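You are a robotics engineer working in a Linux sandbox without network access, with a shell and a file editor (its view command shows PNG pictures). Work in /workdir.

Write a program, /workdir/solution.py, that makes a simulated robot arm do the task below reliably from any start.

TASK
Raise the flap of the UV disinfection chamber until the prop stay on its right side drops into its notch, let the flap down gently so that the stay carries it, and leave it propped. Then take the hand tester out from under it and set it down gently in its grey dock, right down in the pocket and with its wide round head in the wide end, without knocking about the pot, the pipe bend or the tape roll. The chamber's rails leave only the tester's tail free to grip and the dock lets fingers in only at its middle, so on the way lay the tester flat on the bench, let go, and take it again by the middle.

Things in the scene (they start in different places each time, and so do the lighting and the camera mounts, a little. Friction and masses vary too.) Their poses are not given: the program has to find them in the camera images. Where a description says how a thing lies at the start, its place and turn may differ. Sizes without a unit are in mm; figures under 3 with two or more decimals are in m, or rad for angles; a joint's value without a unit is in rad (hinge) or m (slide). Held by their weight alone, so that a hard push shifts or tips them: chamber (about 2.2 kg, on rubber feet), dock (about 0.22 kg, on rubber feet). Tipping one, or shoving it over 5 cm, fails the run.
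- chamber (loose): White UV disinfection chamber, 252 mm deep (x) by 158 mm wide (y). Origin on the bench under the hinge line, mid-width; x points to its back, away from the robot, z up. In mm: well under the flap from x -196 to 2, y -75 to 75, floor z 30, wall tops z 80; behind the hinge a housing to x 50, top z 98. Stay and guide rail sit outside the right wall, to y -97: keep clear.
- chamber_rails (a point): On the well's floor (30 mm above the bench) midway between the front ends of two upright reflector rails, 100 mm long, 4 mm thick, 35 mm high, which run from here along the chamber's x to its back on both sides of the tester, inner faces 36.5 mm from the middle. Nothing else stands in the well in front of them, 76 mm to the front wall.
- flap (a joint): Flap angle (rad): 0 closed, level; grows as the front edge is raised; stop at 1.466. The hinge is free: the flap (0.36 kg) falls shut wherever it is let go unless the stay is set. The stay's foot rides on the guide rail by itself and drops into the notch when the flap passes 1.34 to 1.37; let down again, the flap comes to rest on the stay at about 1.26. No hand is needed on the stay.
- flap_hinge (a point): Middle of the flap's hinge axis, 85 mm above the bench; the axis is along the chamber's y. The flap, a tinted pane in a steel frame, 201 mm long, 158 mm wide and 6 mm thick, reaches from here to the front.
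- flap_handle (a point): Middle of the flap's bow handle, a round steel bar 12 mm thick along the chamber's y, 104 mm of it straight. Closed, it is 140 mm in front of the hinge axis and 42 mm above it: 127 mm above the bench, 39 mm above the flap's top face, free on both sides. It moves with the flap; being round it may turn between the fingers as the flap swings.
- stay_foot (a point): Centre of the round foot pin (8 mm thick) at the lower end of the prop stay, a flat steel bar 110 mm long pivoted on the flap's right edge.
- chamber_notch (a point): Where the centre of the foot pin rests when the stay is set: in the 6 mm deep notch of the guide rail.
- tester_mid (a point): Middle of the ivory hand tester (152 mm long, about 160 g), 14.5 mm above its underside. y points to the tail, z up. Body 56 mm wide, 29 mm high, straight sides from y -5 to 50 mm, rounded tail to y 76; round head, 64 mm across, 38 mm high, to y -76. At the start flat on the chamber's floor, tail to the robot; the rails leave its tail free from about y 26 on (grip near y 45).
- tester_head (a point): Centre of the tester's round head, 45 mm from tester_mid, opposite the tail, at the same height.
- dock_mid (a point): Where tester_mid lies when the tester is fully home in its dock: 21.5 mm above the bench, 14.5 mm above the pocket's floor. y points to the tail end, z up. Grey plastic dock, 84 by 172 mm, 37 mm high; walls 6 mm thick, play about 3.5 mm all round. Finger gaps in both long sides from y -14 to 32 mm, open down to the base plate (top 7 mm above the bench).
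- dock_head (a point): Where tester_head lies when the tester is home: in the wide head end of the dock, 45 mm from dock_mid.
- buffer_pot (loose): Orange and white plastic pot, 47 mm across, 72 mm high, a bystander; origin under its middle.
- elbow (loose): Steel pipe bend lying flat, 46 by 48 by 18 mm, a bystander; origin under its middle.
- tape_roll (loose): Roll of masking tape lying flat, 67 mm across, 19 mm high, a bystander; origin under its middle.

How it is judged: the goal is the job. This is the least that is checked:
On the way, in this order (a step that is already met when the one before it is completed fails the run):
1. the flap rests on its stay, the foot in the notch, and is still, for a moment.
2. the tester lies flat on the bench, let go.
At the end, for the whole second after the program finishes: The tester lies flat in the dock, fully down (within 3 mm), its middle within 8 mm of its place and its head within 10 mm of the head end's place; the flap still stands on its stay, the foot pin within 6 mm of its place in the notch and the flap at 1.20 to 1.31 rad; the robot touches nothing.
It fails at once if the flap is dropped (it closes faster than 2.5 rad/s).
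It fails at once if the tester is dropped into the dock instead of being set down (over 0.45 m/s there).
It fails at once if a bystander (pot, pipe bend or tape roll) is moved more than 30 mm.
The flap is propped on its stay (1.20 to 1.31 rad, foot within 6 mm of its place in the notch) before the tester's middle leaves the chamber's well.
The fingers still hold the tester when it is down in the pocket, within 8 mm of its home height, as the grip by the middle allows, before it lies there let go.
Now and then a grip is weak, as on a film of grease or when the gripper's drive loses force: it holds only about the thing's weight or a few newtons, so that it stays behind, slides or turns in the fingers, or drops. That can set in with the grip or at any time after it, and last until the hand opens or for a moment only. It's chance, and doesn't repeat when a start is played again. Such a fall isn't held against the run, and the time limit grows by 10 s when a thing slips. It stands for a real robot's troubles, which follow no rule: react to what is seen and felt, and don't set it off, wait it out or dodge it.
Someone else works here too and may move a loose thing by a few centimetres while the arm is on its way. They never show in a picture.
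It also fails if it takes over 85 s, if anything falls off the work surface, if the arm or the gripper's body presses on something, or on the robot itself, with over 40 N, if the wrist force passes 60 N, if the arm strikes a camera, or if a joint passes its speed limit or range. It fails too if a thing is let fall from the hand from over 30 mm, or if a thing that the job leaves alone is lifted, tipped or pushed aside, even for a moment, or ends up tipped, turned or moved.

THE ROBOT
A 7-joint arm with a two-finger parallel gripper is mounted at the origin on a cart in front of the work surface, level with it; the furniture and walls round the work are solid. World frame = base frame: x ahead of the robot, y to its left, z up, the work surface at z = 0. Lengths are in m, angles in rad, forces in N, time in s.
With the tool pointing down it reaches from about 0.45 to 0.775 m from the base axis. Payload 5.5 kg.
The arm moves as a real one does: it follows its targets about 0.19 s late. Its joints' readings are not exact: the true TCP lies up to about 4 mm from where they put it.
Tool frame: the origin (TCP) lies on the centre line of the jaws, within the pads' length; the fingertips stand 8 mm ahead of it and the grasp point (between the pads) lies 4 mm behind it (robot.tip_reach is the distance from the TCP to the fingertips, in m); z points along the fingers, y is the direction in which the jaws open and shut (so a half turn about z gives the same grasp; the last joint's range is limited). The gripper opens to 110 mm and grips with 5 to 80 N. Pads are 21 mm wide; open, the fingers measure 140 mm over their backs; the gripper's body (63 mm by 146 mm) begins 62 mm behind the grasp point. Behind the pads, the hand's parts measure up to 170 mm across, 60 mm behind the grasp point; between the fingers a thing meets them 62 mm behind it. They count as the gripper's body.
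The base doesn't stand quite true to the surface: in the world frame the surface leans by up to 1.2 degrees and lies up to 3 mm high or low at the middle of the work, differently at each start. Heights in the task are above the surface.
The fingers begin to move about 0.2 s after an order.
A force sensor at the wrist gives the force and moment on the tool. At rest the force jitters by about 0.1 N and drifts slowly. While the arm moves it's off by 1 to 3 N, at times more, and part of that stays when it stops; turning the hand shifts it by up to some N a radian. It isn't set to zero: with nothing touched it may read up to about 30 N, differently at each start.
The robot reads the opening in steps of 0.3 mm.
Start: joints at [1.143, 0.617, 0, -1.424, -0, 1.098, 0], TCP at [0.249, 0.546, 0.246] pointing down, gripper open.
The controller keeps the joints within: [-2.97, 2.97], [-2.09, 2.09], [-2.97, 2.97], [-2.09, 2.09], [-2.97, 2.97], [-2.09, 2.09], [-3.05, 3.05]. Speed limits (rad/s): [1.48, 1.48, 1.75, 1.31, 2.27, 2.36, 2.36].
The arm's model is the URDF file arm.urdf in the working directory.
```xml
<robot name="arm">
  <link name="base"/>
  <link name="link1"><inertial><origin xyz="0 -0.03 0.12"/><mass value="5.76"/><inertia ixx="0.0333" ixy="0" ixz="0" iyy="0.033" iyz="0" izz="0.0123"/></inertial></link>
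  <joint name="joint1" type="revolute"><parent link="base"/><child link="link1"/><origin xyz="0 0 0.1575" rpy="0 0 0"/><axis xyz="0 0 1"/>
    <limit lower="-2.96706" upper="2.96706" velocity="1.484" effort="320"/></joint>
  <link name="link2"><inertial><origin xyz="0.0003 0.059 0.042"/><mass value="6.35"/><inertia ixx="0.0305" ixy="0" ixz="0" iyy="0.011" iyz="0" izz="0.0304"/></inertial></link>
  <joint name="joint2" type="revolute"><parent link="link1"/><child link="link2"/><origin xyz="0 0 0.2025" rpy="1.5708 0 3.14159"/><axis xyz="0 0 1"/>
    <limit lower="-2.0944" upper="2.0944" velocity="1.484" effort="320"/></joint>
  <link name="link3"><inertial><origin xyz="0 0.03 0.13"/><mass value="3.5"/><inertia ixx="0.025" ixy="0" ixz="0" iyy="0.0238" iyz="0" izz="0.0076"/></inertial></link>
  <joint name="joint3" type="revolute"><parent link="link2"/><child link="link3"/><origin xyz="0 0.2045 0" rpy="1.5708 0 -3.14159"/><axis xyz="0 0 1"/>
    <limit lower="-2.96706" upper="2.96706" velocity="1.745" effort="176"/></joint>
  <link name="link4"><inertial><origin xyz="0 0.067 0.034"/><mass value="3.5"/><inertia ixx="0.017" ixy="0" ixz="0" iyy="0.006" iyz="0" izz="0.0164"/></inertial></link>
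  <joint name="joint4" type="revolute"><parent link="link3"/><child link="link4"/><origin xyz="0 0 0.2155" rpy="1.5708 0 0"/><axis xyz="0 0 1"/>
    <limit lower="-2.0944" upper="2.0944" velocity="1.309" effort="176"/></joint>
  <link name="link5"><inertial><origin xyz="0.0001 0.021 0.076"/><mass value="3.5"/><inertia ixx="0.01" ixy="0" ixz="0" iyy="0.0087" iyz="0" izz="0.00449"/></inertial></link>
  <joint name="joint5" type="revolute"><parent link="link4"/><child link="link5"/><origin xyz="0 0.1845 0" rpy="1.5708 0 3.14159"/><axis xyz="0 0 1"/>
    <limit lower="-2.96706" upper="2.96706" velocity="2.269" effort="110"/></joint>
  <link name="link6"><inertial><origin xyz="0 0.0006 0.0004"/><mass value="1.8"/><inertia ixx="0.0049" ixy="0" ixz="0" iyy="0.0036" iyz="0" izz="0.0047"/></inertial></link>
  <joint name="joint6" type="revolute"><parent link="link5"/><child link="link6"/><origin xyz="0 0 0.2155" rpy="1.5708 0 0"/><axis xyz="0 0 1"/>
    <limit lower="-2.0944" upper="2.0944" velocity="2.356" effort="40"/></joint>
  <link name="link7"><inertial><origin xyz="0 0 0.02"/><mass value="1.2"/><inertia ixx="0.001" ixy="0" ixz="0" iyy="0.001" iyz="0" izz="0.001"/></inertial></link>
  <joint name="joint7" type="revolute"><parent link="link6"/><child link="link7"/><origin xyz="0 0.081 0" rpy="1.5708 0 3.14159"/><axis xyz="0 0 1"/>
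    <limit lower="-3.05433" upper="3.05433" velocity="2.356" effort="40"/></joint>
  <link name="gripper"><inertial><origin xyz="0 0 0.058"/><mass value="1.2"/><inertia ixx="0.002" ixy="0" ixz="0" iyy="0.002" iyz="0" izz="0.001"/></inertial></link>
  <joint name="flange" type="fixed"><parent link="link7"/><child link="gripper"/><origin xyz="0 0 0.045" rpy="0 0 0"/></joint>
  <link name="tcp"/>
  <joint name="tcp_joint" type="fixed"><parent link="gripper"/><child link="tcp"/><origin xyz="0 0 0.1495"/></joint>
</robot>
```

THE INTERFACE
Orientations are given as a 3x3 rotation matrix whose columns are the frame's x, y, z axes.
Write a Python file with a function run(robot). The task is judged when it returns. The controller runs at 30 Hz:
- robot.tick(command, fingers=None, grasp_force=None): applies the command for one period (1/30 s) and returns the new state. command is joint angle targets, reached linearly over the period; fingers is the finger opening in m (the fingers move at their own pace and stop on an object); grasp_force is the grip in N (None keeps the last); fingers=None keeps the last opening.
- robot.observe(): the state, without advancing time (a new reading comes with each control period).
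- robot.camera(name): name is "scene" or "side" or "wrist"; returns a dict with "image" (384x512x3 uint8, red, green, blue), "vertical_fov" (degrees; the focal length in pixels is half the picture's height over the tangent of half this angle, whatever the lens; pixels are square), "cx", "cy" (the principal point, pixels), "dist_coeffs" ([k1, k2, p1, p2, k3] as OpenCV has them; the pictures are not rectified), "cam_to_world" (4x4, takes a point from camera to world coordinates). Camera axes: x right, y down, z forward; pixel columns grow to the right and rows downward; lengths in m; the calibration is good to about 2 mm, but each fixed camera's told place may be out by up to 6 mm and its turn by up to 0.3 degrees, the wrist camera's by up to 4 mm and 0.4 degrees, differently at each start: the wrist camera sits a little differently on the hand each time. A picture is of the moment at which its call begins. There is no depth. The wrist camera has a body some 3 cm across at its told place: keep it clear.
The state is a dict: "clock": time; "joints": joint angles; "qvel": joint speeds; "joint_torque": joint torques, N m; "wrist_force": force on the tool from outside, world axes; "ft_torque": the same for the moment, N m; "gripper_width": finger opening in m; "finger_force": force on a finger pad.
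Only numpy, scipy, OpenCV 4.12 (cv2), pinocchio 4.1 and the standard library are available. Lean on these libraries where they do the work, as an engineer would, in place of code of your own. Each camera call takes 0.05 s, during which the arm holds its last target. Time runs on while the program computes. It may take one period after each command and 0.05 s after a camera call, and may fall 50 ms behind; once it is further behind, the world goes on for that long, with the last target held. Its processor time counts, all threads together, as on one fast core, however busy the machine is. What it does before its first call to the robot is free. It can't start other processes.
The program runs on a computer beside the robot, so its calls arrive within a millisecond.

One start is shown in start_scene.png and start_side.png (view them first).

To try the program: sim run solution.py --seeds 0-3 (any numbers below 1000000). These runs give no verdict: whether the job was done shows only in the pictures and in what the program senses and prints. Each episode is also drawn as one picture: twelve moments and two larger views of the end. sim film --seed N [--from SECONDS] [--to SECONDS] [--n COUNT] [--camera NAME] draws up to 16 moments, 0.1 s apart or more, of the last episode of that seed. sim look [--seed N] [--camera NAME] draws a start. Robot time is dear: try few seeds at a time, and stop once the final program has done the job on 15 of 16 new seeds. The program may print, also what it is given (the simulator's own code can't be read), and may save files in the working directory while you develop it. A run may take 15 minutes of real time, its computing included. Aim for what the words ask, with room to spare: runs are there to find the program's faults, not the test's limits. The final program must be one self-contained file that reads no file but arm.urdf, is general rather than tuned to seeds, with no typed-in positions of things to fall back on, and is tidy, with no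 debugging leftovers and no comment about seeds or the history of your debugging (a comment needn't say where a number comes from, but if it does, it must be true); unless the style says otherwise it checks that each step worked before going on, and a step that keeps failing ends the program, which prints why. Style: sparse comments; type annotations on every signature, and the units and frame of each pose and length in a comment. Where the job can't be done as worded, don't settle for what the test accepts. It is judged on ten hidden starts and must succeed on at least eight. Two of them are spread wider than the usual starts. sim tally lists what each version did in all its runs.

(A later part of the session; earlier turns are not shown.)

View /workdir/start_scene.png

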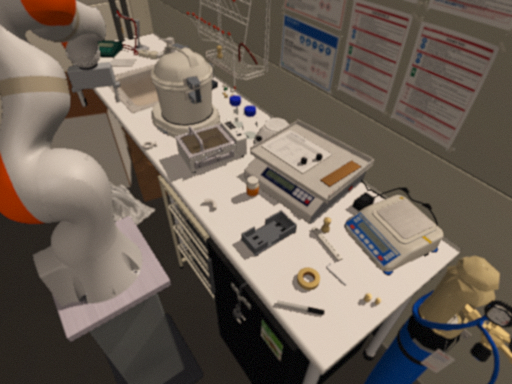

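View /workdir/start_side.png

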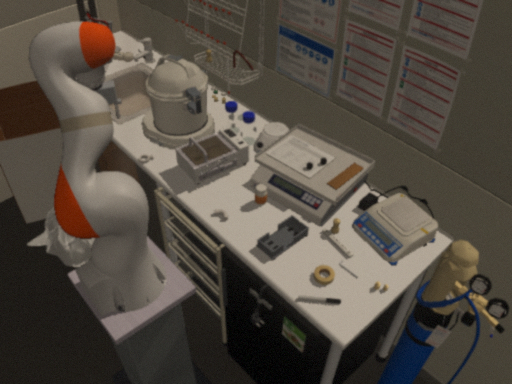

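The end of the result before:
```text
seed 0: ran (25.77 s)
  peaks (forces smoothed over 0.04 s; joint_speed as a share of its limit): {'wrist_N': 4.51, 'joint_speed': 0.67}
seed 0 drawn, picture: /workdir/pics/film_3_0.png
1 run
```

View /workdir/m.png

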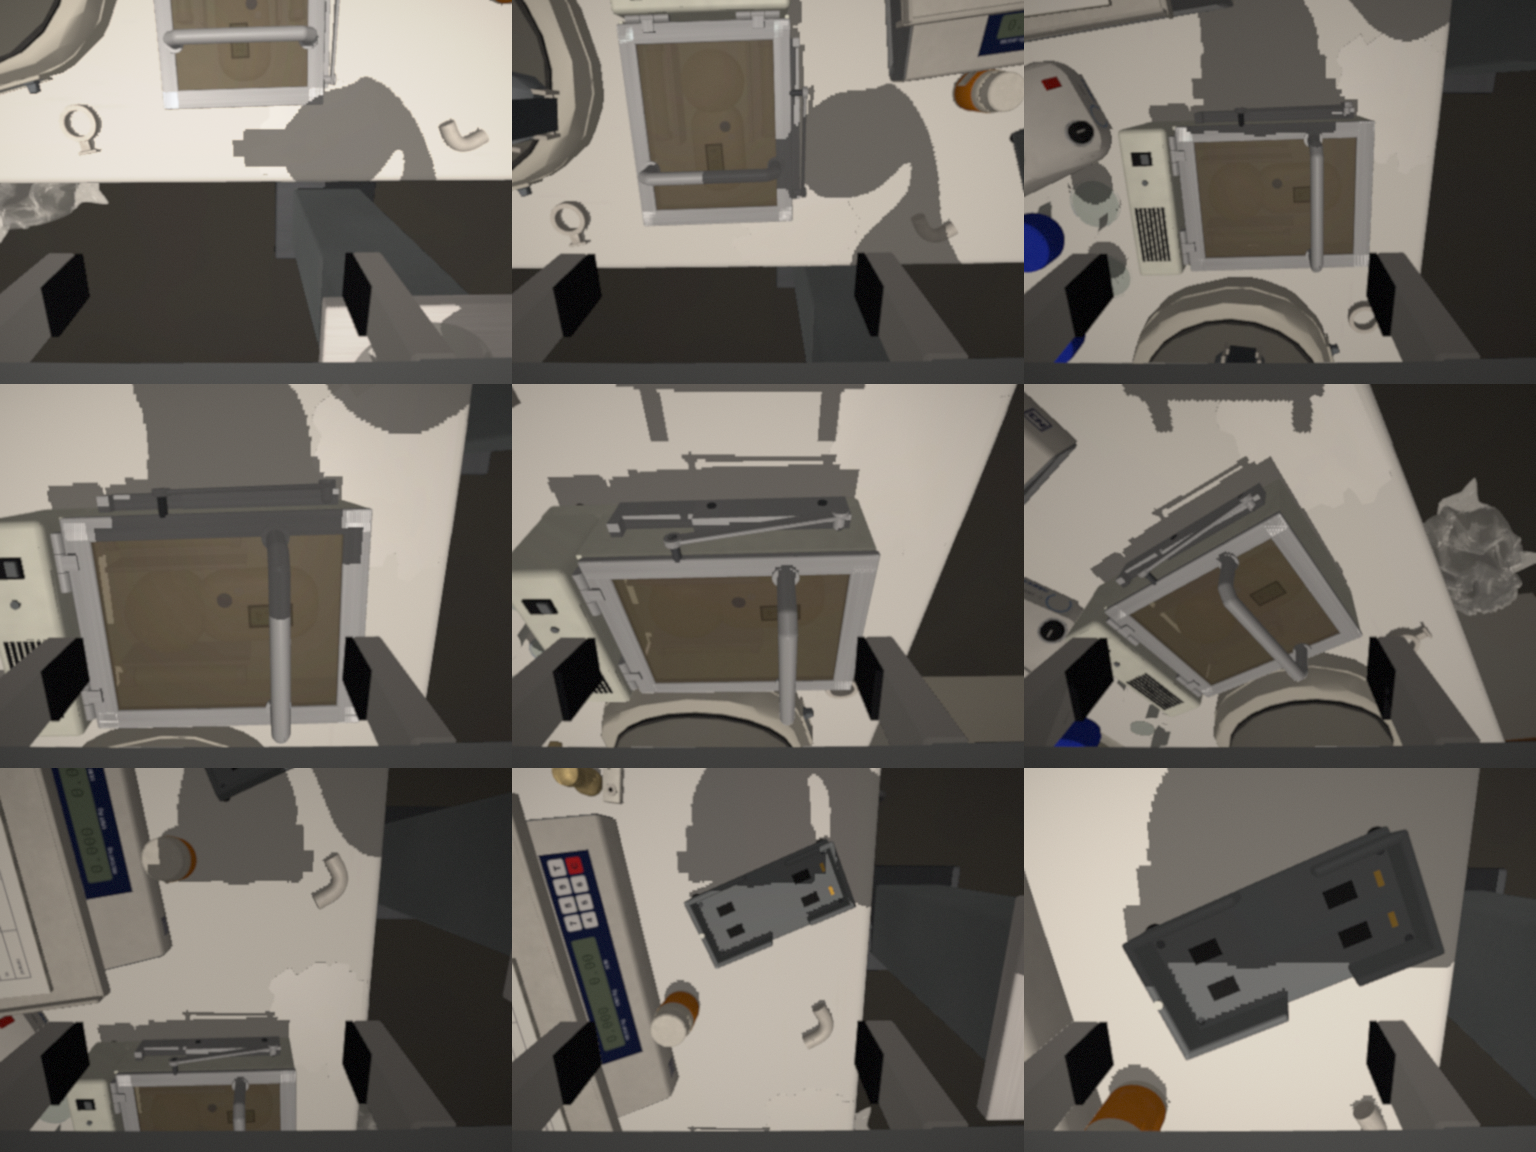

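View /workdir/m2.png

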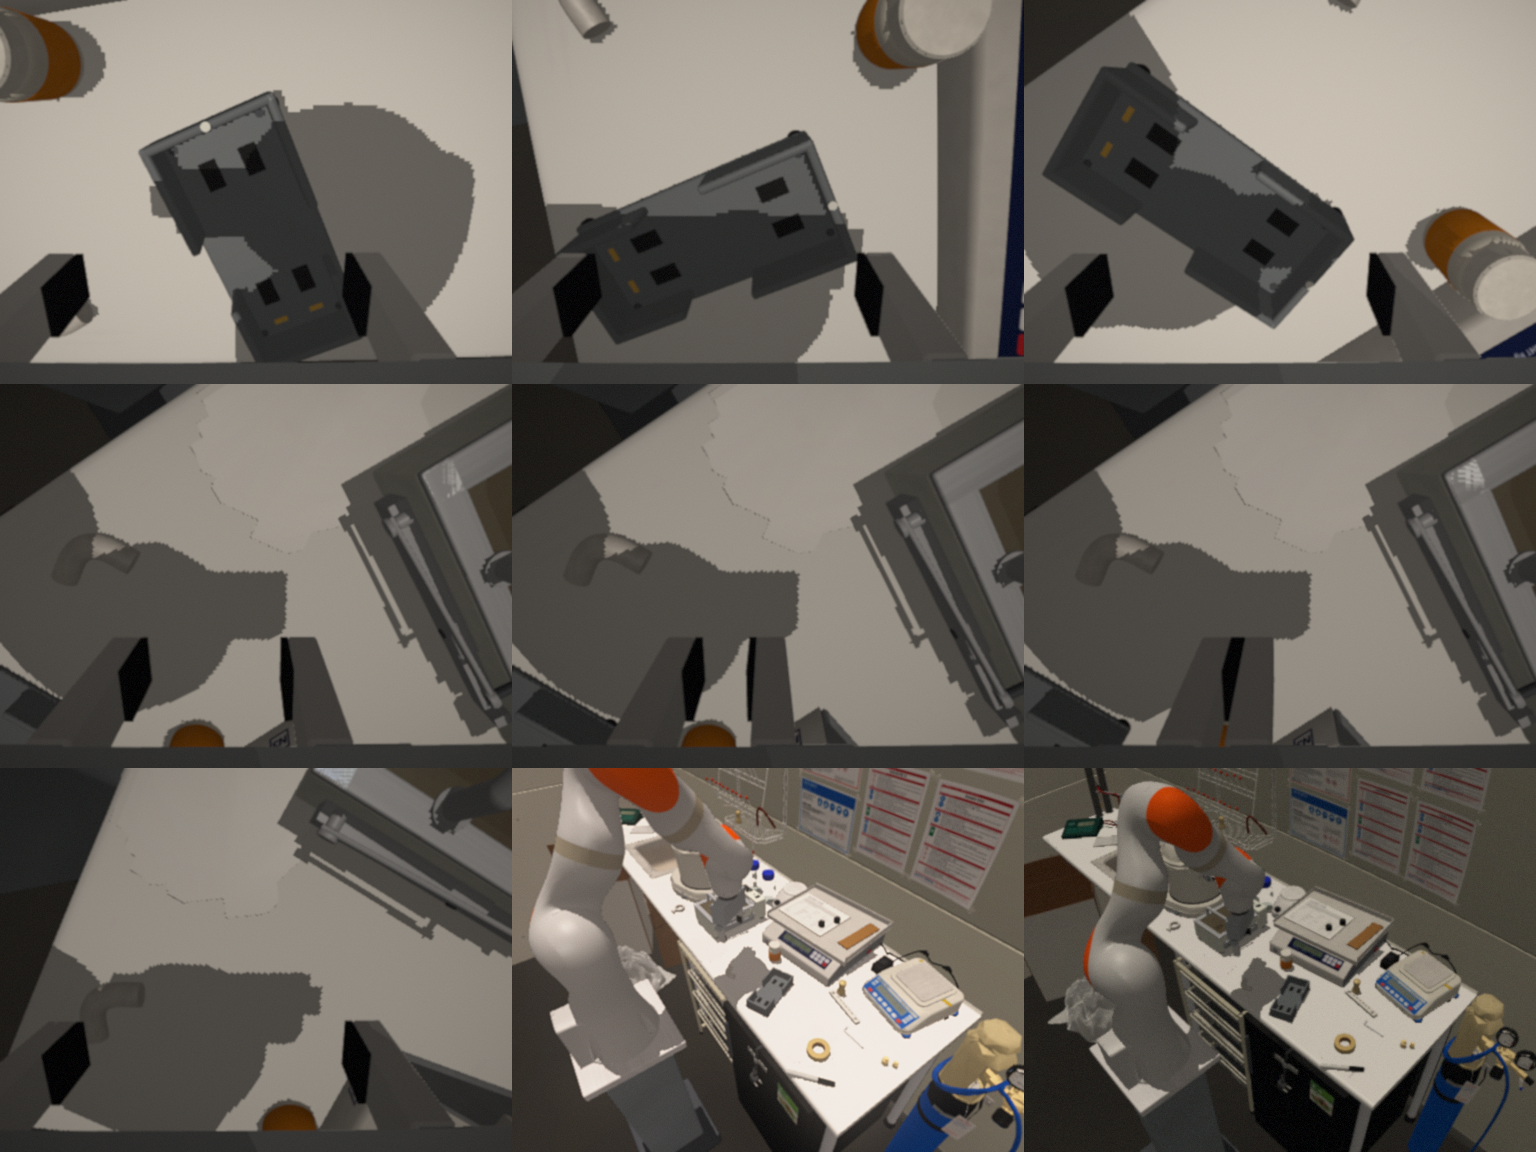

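```bash
cd /workdir; cat >> dev/u.py <<'E'
def big(im,f=2,g=0.6,roi=None):
    if roi: im=im[roi[1]:roi[3],roi[0]:roi[2]]
    return (255*(cv2.resize(im,None,fx=f,fy=f,interpolation=cv2.INTER_CUBIC)/255.)**g).astype('u1')
E
python3 -c "
from dev.u import *
o,log=pickle.load(open('data/p1.pkl','rb'))
im=[big(c['image']) for c in o[2:]]
save('m.png',np.vstack([np.hstack(im[i:i+2]) for i in (8,10)]))
save('m2.png',np.vstack([np.hstack(im[i:i+2]) for i in (1,3)]))
print(o[5]['state'])
c=np.array([l[0] for l in log]); q=np.array([l[1]['joints'] for l in log]);t=np.array([l[1]['clock'] for l in log])
for i in range(0,75,2): print(round(t[i],2),c[i,0].round(4),q[i,0].round(4),(c[i]-q[i]).round(4),log[i][1]['wrist_force'].round(2))
print([(round(l[1]['clock'],2),l[1]['gripper_width']) for l in log[-50:-20]])
"
```

View /workdir/m.png

View /workdir/m2.png

```text
{'clock': 6.3667, 'joints': array([ 0.4407,  0.6573,  0.    , -1.5167, -0.    ,  0.9676,  2.0115]), 'qvel': array([ 0.0007,  0.0027, -0.0003, -0.002 , -0.0004, -0.001 , -0.0007]), 'joint_torque': array([ -0.6288, -60.5718,  -0.8372,  22.845 ,  -0.6181,   0.0117,  -0.0214]), 'wrist_force': array([  4.8016,   4.9713, -15.3116]), 'ft_torque': array([ 0.1387, -0.3137, -0.0634]), 'finger_force': 0.0, 'gripper_width': 0.11049}
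0.13 1.1427 1.143 [-0.0003 -0.0002  0.     -0.0001  0.      0.      0.0003] [  4.56   8.73 -14.78]
0.2 1.1371 1.1429 [-0.0057 -0.0041  0.     -0.0035  0.      0.0006  0.0072] [  4.21   9.2  -15.26]
0.27 1.119 1.1416 [-0.0226 -0.0161 -0.0001 -0.0135 -0.      0.0025  0.0281] [  3.72   9.62 -15.75]
0.33 1.0853 1.1357 [-0.0504 -0.0359 -0.0003 -0.03   -0.0001  0.0058  0.0625] [  1.9   11.54 -15.67]
0.4 1.0364 1.121 [-0.0846 -0.0604 -0.0005 -0.0506 -0.0001  0.0098  0.1049] [  0.57  12.16 -15.23]
0.47 0.9752 1.0945 [-0.1193 -0.0852 -0.0006 -0.0714 -0.0001  0.0138  0.1481] [  2.56  12.64 -16.44]
0.53 0.9066 1.0552 [-0.1486 -0.1061 -0.0006 -0.0891 -0.0001  0.0172  0.1846] [  2.79  14.08 -19.95]
0.6 0.8365 1.0043 [-0.1678 -0.1199 -0.0004 -0.1008 -0.0001  0.0194  0.2088] [  2.64  11.52 -15.56]
0.67 0.771 0.9449 [-0.174  -0.1243 -0.0002 -0.1047 -0.      0.0201  0.2168] [  6.15  11.82 -13.67]
0.73 0.7154 0.8815 [-0.1661 -0.1187  0.0001 -0.1001  0.      0.0192  0.2074] [  4.85   6.74 -14.6 ]
0.8 0.6738 0.819 [-0.1452 -0.1038  0.0003 -0.0877  0.0001  0.0168  0.1817] [  6.72   7.29 -15.88]
0.87 0.6481 0.7626 [-0.1145 -0.0818  0.0005 -0.0692  0.0001  0.0132  0.1437] [  7.39   3.82 -15.35]
0.93 0.6369 0.7161 [-0.0793 -0.0566  0.0006 -0.0481  0.0001  0.0091  0.0999] [  7.29   3.33 -16.4 ]
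1.0 0.635 0.6821 [-0.0471 -0.0336  0.0006 -0.0287  0.0001  0.0054  0.0599] [  7.52   4.27 -15.34]
1.07 0.635 0.6604 [-0.0254 -0.0181  0.0005 -0.0156  0.0001  0.0029  0.0327] [  6.51   6.45 -14.29]
1.13 0.635 0.6482 [-0.0132 -0.0094  0.0003 -0.0081  0.0001  0.0015  0.0173] [  7.08   6.65 -15.01]
1.2 0.635 0.6417 [-0.0067 -0.0047  0.0002 -0.0042  0.      0.0008  0.0089] [  7.16   7.51 -15.34]
1.27 0.635 0.6384 [-0.0034 -0.0024  0.0001 -0.0021  0.      0.0004  0.0045] [  6.37   7.11 -14.98]
1.33 0.635 0.6367 [-0.0017 -0.0012  0.0001 -0.0011  0.      0.0002  0.0023] [  5.74   7.42 -14.89]
1.4 0.635 0.6359 [-0.0008 -0.0006  0.     -0.0005 -0.      0.0001  0.0012] [  6.33   7.92 -15.33]
1.47 0.635 0.6354 [-0.0004 -0.0003  0.     -0.0003  0.      0.0001  0.0006] [  6.35   7.7  -14.99]
1.58 0.6348 0.6351 [-0.0003  0.0001  0.      0.0002 -0.      0.0001 -0.    ] [  6.48   7.85 -14.91]
1.65 0.6307 0.635 [-0.0044  0.0043 -0.      0.0054  0.      0.0011 -0.0042] [  6.22   8.04 -14.93]
1.72 0.6179 0.634 [-0.0161  0.0164 -0.0001  0.0204 -0.      0.004  -0.016 ] [  5.53   8.45 -15.14]
1.78 0.5957 0.6297 [-0.034   0.0347 -0.0001  0.0432 -0.      0.0085 -0.0338] [  2.88   8.38 -15.45]
1.85 0.566 0.6196 [-0.0535  0.0546 -0.0002  0.068  -0.      0.0133 -0.0532] [  4.5    7.99 -15.48]
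1.92 0.5329 0.6025 [-0.0696  0.071  -0.0003  0.0884 -0.0001  0.0174 -0.0691] [  5.18   8.21 -14.24]
1.98 0.501 0.579 [-0.078   0.0796 -0.0002  0.0991 -0.0001  0.0195 -0.0776] [  4.74   7.7  -14.72]
2.05 0.4746 0.5514 [-0.0767  0.0782 -0.0002  0.0974 -0.      0.0193 -0.0764] [  7.97   8.35 -14.49]
2.12 0.457 0.5228 [-0.0658  0.0671 -0.0001  0.0836 -0.      0.0167 -0.0657] [  6.2    7.22 -13.61]
2.18 0.4489 0.4971 [-0.0482  0.0491  0.0001  0.0613  0.      0.0123 -0.0483] [  6.83   7.37 -15.74]
2.25 0.4475 0.4769 [-0.0294  0.0299  0.0002  0.0375  0.      0.0077 -0.0297] [  9.14   6.5  -14.24]
2.32 0.4475 0.4635 [-0.016   0.0163  0.0003  0.0206  0.0001  0.0043 -0.0164] [  7.94   7.66 -13.94]
2.38 0.4475 0.4558 [-0.0083  0.0085  0.0002  0.0108  0.      0.0023 -0.0087] [  6.91   6.49 -16.02]
2.45 0.4475 0.4517 [-0.0042  0.0043  0.0001  0.0056  0.      0.0012 -0.0045] [  6.69   7.81 -15.36]
2.52 0.4475 0.4496 [-0.0021  0.0022  0.0001  0.0028  0.      0.0006 -0.0023] [  6.45   7.06 -15.4 ]
2.58 0.4475 0.4486 [-0.0011  0.0011  0.      0.0014  0.      0.0003 -0.0012] [  6.71   7.41 -15.11]
2.65 0.4475 0.448 [-0.0005  0.0005  0.      0.0007 -0.      0.0002 -0.0006] [  6.86   7.44 -15.26]
[(22.63, 0.00058), (22.67, 0.00058), (22.7, 0.00058), (22.73, 0.00058), (22.77, 0.00058), (22.8, 0.00058), (22.83, 0.00058), (22.87, 0.00058), (22.9, 0.00058), (22.93, 0.00058), (22.97, 0.00058), (23.0, 0.00058), (23.03, 0.00058), (23.07, 0.00058), (23.15, 0.00058), (23.18, 0.00058), (23.22, 0.00058), (23.25, 0.00058), (23.28, 0.00058), (23.32, 0.00058), (23.35, 0.00522), (23.38, 0.01479), (23.42, 0.02639), (23.45, 0.03944), (23.48, 0.05278), (23.52, 0.06641), (23.55, 0.08033), (23.58, 0.09396), (23.62, 0.10208), (23.65, 0.10614)]
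```

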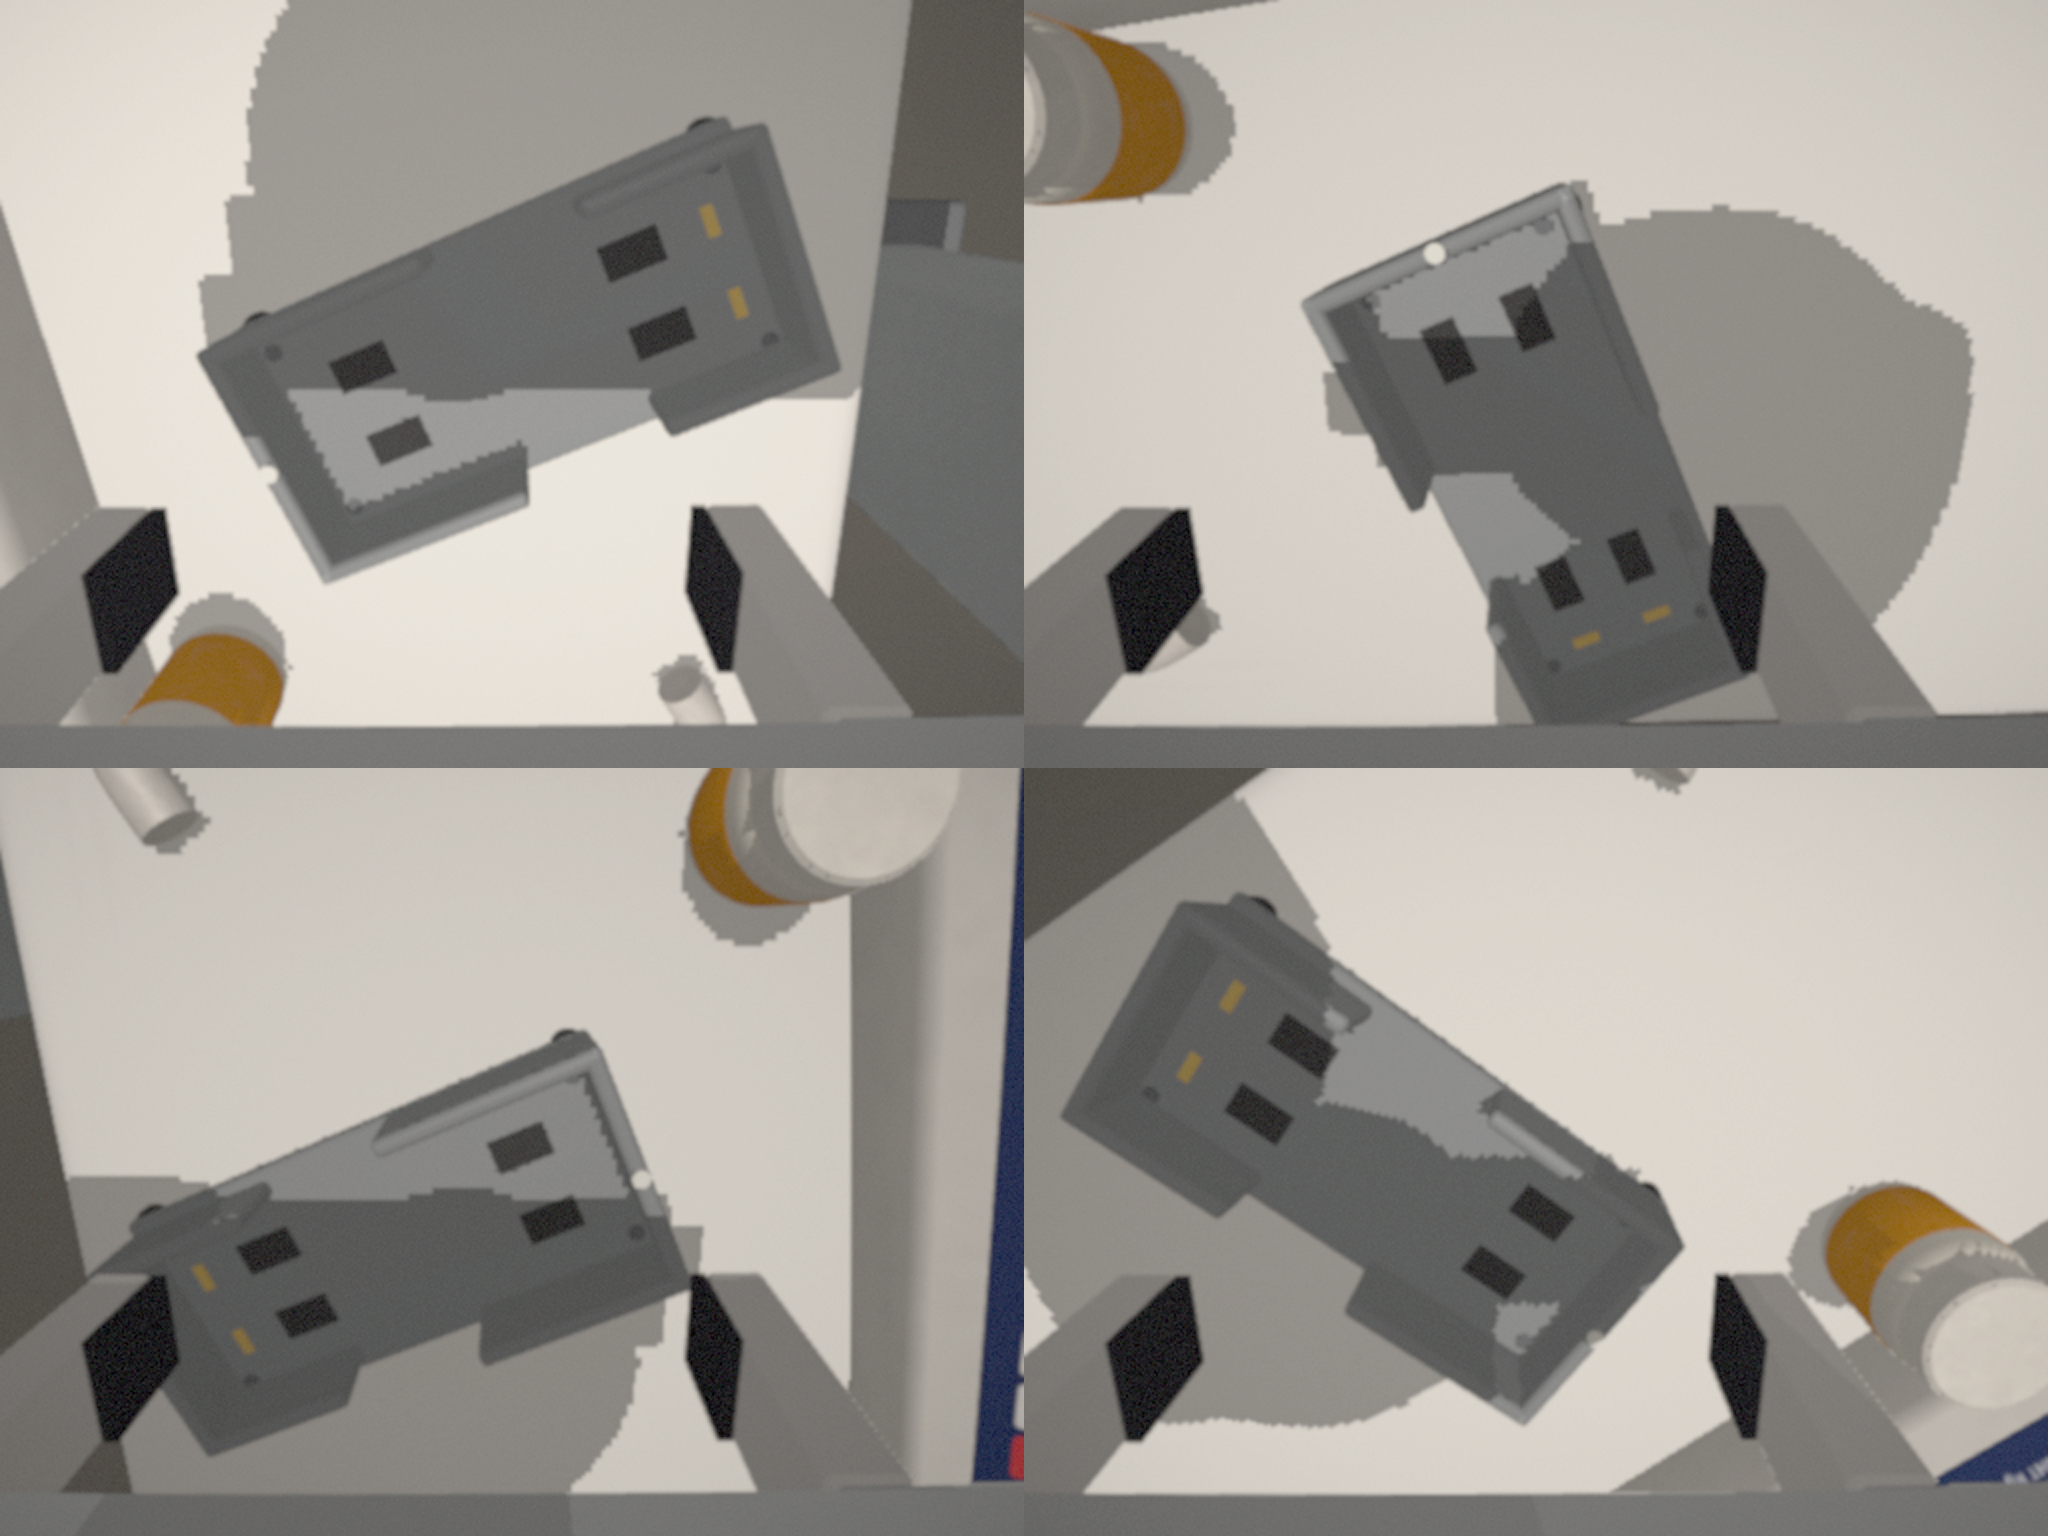

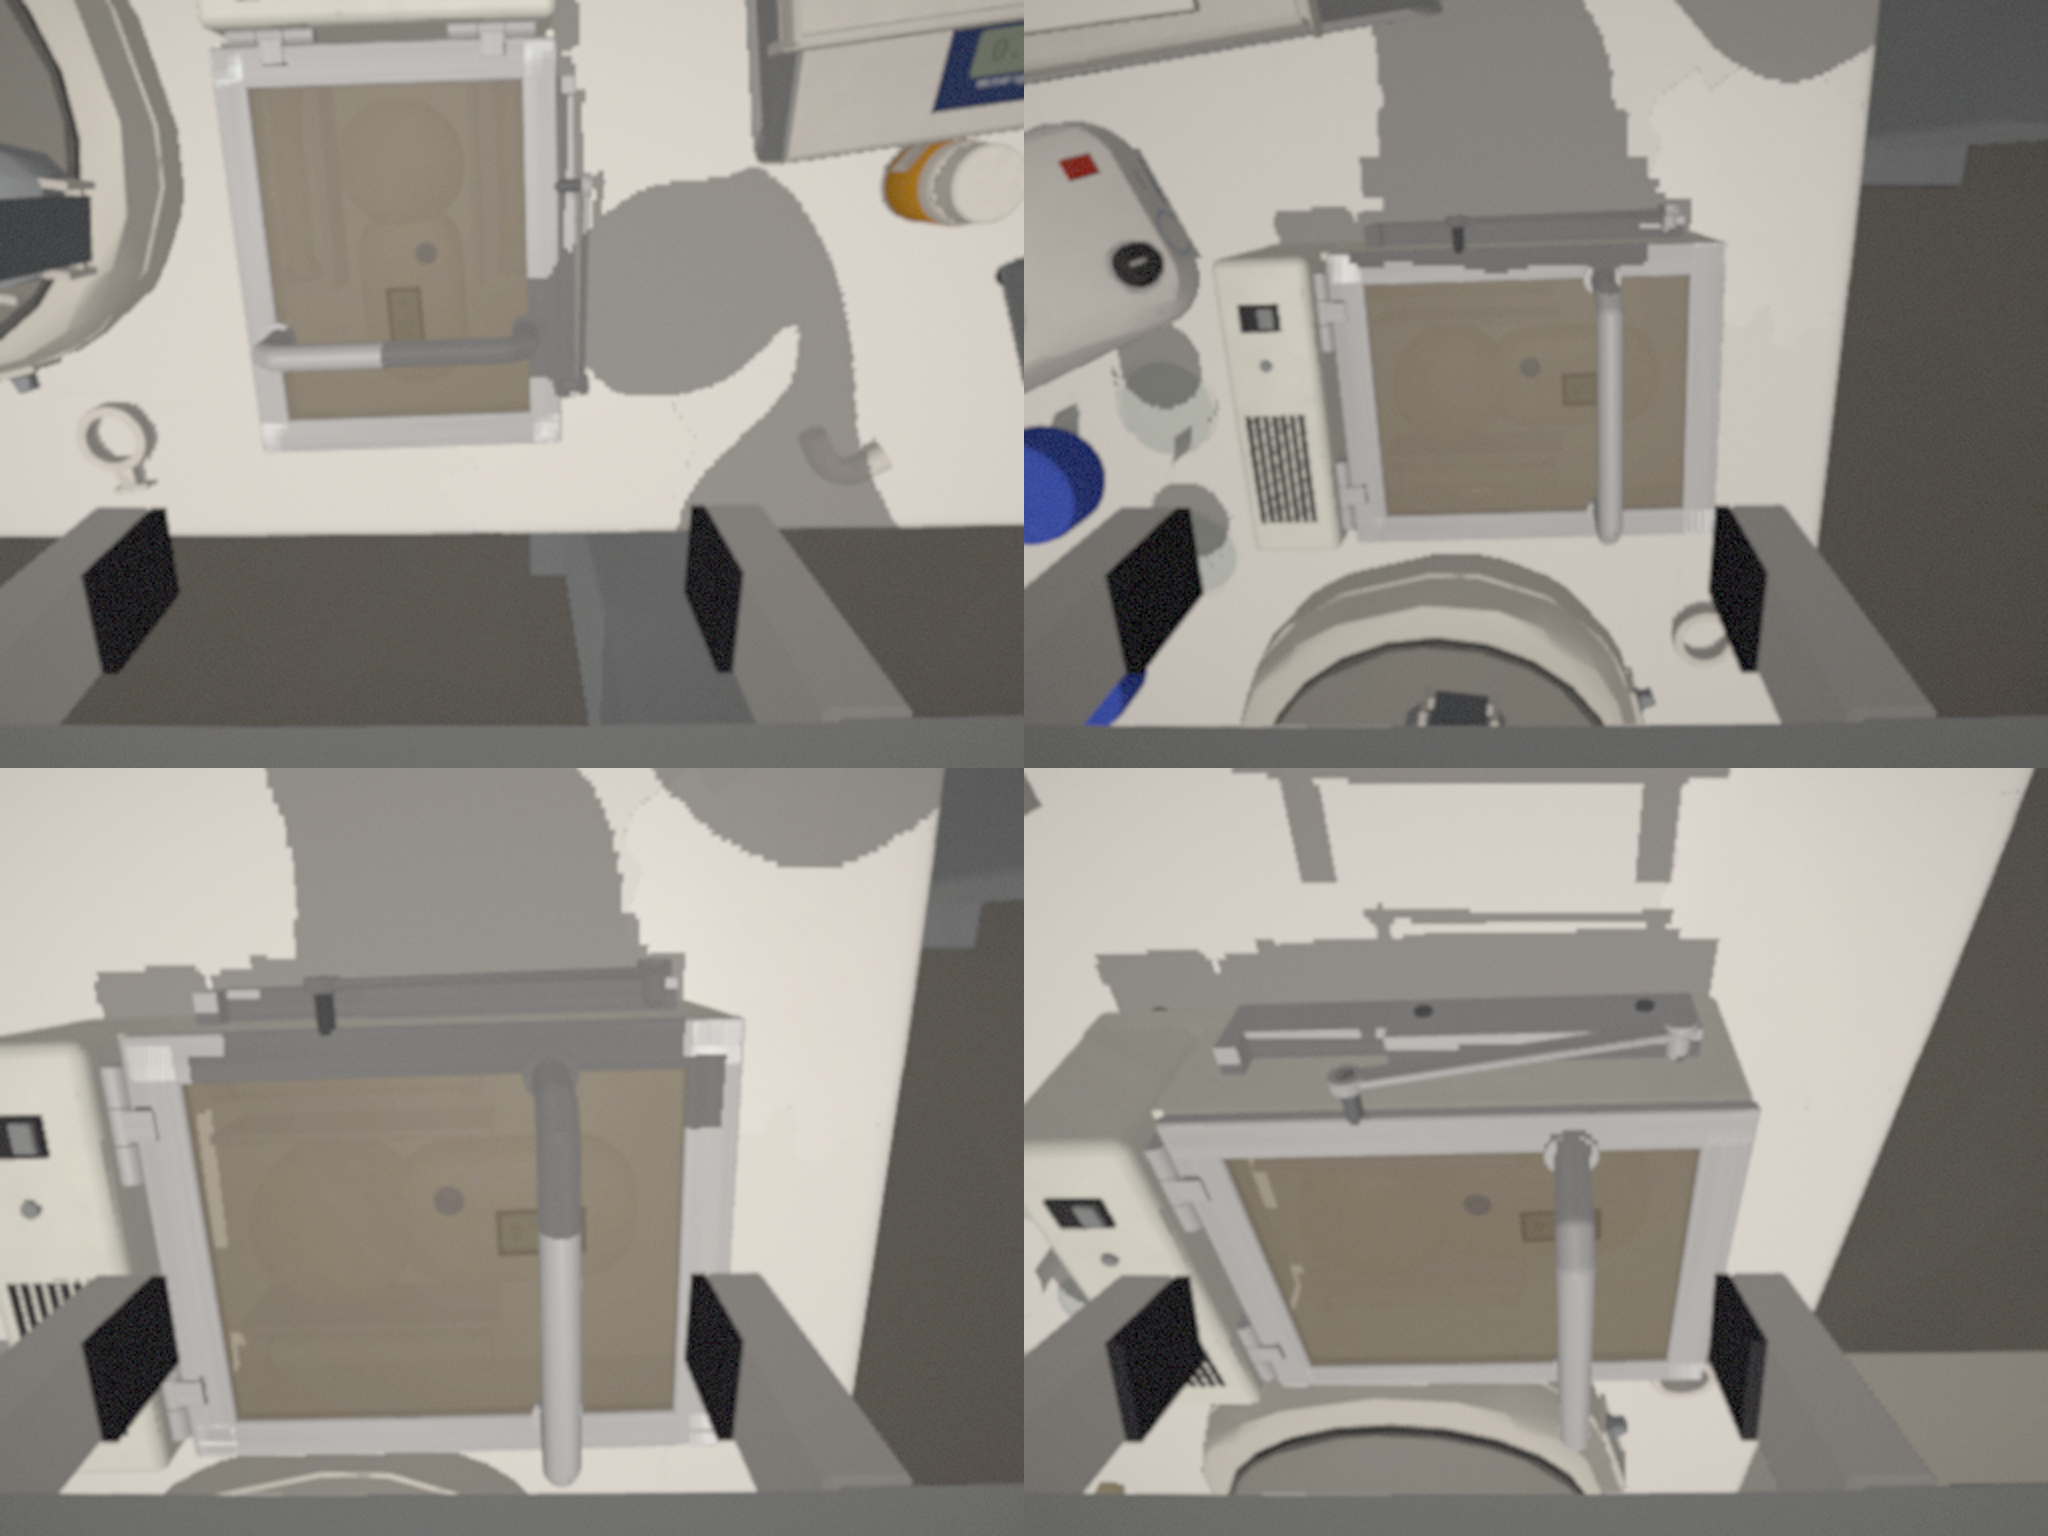

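```bash
cd /workdir; cat > dev/ba.py <<'E'
from dev.u import *
from dev.p1 import fk
from scipy.optimize import least_squares
from scipy.spatial.transform import Rotation as Rot
o,log=pickle.load(open('data/p1.pkl','rb'))
obs={10:dict(H1=(363,366),H2=(399,440),T1=(632,253),T2=(662,333),C1=(710,221),C2=(738,303),dot=(268,474),h1=(198,356),h2=(328,583),t2=(840,368),t1=(765,124),S1=(274,353),S2=(354,507),S3=(713,168),S4=(770,340)),
11:dict(H1=(1527,318),H2=(1448,351),T1=(1631,556),T2=(1559,584),C1=(1656,614),C2=(1586,640),dot=(1434,253),h2=(1302,303),S1=(1544,226),S3=(1700,611),S4=(1554,666)),
12:dict(H2=(520,1147),H1=(552,1219),T2=(269,1250),T1=(307,1316),C2=(203,1277),C1=(243,1341),dot=(641,1180),h1=(692,1288),t1=(211,1456),S1=(637,1232),S3=(251,1380)),
13:dict(T2=(1303,1045),T1=(1259,1113),H2=(1541,1212),H1=(1493,1272),C2=(1232,996),C1=(1189,1067),dot=(1595,1337),t1=(1061,1114),t2=(1182,902),h1=(1524,1424),h2=(1684,1247),S3=(1151,1094)),
3:dict(BL=(248,88),BR=(523,79),FR=(530,411),FL=(288,420),oFL=(264,450),oFR=(561,441),oBL=(211,46),oBR=(555,36),btn=(426,253),d1=(388,289),d2=(420,288),cl1=(88,197),cl2=(91,250)),
4:dict(BR=(1364,284),FR=(1690,275),FL=(1683,508),BL=(1387,515),oFR=(1724,241),btn=(1529,367),d2=(1563,375),d1=(1565,405),sw=(1259,318),led=(1266,366),cl1=(1437,692),cl2=(1488,693),piv=(1458,222)),
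5:dict(BR=(183,1085),FR=(685,1070),FL=(674,1408),BL=(237,1420),oFR=(744,1018),oBR=(120,1036),btn=(449,1201),d2=(497,1211),d1=(500,1254),d3=(585,1208),led=(30,1209),piv=(323,985),foot=(655,968)),
6:dict(BR=(1224,1160),FR=(1701,1149),FL=(1667,1361),BL=(1311,1366),oFR=(1758,1106),oBR=(1157,1122),btn=(1477,1204),d2=(1521,1213),d1=(1525,1241),d3=(1600,1210),sw=(1080,1213),led=(1109,1259),piv=(1343,1078),foot=(1680,1030))}
L=[(v,k,(np.array([p[0]%1024,p[1]%768])+.5)/2-.5) for v in obs for k,p in obs[v].items()]
names=sorted({k for _,k,_ in L if sum(k==l[1] for l in L)>1}); L=[l for l in L if l[1] in names]
P0=np.array([tri([o[v] for v,kk,_ in L if kk==k],[p for v,kk,p in L if kk==k])[0] for k in names])
def cam(v,x):
    D=np.eye(4); D[:3,:3]=Rot.from_rotvec(x[3:6]).as_matrix(); D[:3,3]=x[:3]
    return dict(o[v],cam_to_world=o[v]['cam_to_world']@D)
def res(x):
    P=x[6:].reshape(-1,3); cs={v:cam(v,x) for v in obs}
    return np.r_[np.concatenate([proj(cs[v],P[names.index(k)])[0]-p for v,k,p in L]),x[:3]/0.004*.5,x[3:6]/0.005*.5]
r=least_squares(res,np.r_[np.zeros(6),P0.ravel()],loss='soft_l1',f_scale=0.5,x_scale=1e-3)
print(r.x[:3]*1e3,np.degrees(r.x[3:6]),np.sqrt(np.mean(r.fun**2)))
P=dict(zip(names,r.x[6:].reshape(-1,3)))
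def frame(org,x,y):
    x=x/np.linalg.norm(x); z=np.cross(x,y); z/=np.linalg.norm(z); return org,np.c_[x,np.cross(z,x),z]
org,R=frame((P['H1']+P['H2']+P['T1']+P['T2'])/4,P['T1']+P['T2']-P['H1']-P['H2'],P['H1']+P['T1']-P['H2']-P['T2']); print(org,R[:,2])
for k in names:
    if k in obs[10]: print(k,((P[k]-org)@R*1e3).round(1))
org,R=frame((P['BL']+P['BR']+P['FL']+P['FR'])/4,P['BL']+P['BR']-P['FL']-P['FR'],P['BL']+P['FL']-P['BR']-P['FR']); print(org,R[:,2],R[:,0])
for k in names:
    if k not in obs[10]: print(k,((P[k]-org)@R*1e3).round(1),P[k])
c=cam(10,r.x); c['cam_to_world']=np.linalg.inv(fk(c['state']['joints']))@c['cam_to_world']
im=big(c['image'],4)
for s in(1,-1):
  for x in(-.0105,.0105):
    for z in(.008,-.016,-.022):
      for y in (.0552,.0582):
        p=proj(c,[x,s*y,z])[0]; cv2.circle(im,tuple(((p+.5)*4).astype(int)),2,(255,0,0),-1)
save('m.png',im[900:])
E
python3 -m dev.ba
```

View /workdir/m.png

```text
[-0.9696  0.9212 -2.9998] [0.2455 0.1985 0.1249] 0.43091632807373925
[ 0.4623 -0.1506  0.011 ] [ 0.0041 -0.0149  0.9999]
C1 [73.2 13.9  0.8]
C2 [ 73.2 -14.    0.8]
H1 [-47.4  14.1   0. ]
H2 [-47.4 -14.1  -0. ]
S1 [-72.2  29.9   0.4]
S3 [78.7 29.   1.3]
S4 [ 79.  -29.6   0.5]
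T1 [47.4 14.  -0. ]
T2 [ 47.4 -14.    0. ]
dot [-79.2  -0.   30.4]
h1 [-81.2  40.1  29.3]
h2 [-81.4 -40.4  28.8]
t1 [88.4 36.3 28.8]
t2 [ 88.3 -36.2  28.4]
[0.5352 0.2774 0.0967] [ 0.0011 -0.0057  1.    ] [ 0.9997  0.0261 -0.001 ]
BL [80.1 62.7 -0.1] [0.6136 0.3422 0.0969]
BR [ 80.  -62.7   0.1] [0.6168 0.2169 0.0964]
FL [-80.5  62.8   0.1] [0.4531 0.3381 0.0973]
FR [-79.5 -62.8  -0.1] [0.4574 0.2126 0.0963]
btn [  0.4 -10.9 -28. ] [0.5358 0.2667 0.0687]
cl1 [ 36.4  74.1 127. ] [0.5698 0.3517 0.2241]
cl2 [ 19.1  81.9 117.8] [0.5523 0.3591 0.215 ]
d1 [-18.2  10.6 -26.4] [0.5167 0.2877 0.0704]
d2 [-17.6  -6.7 -26.4] [0.5177 0.2704 0.0703]
d3 [-50.   -7.2 -26.7] [0.4854 0.269  0.0701]
foot [-73.4 -93.2 -25.2] [0.4643 0.1825 0.071 ]
led [129.8 -26.1  11.5] [0.6657 0.2546 0.1079]
oBR [ 98.1 -78.   -1.8] [0.6353 0.202  0.0944]
oFR [-97.3 -78.5  -2.3] [0.4401 0.1964 0.0941]
piv [ 33.2 -91.7  -4.3] [0.5708 0.1867 0.0919]
sw [130.1 -49.9  11.5] [0.6666 0.2308 0.1078]
```

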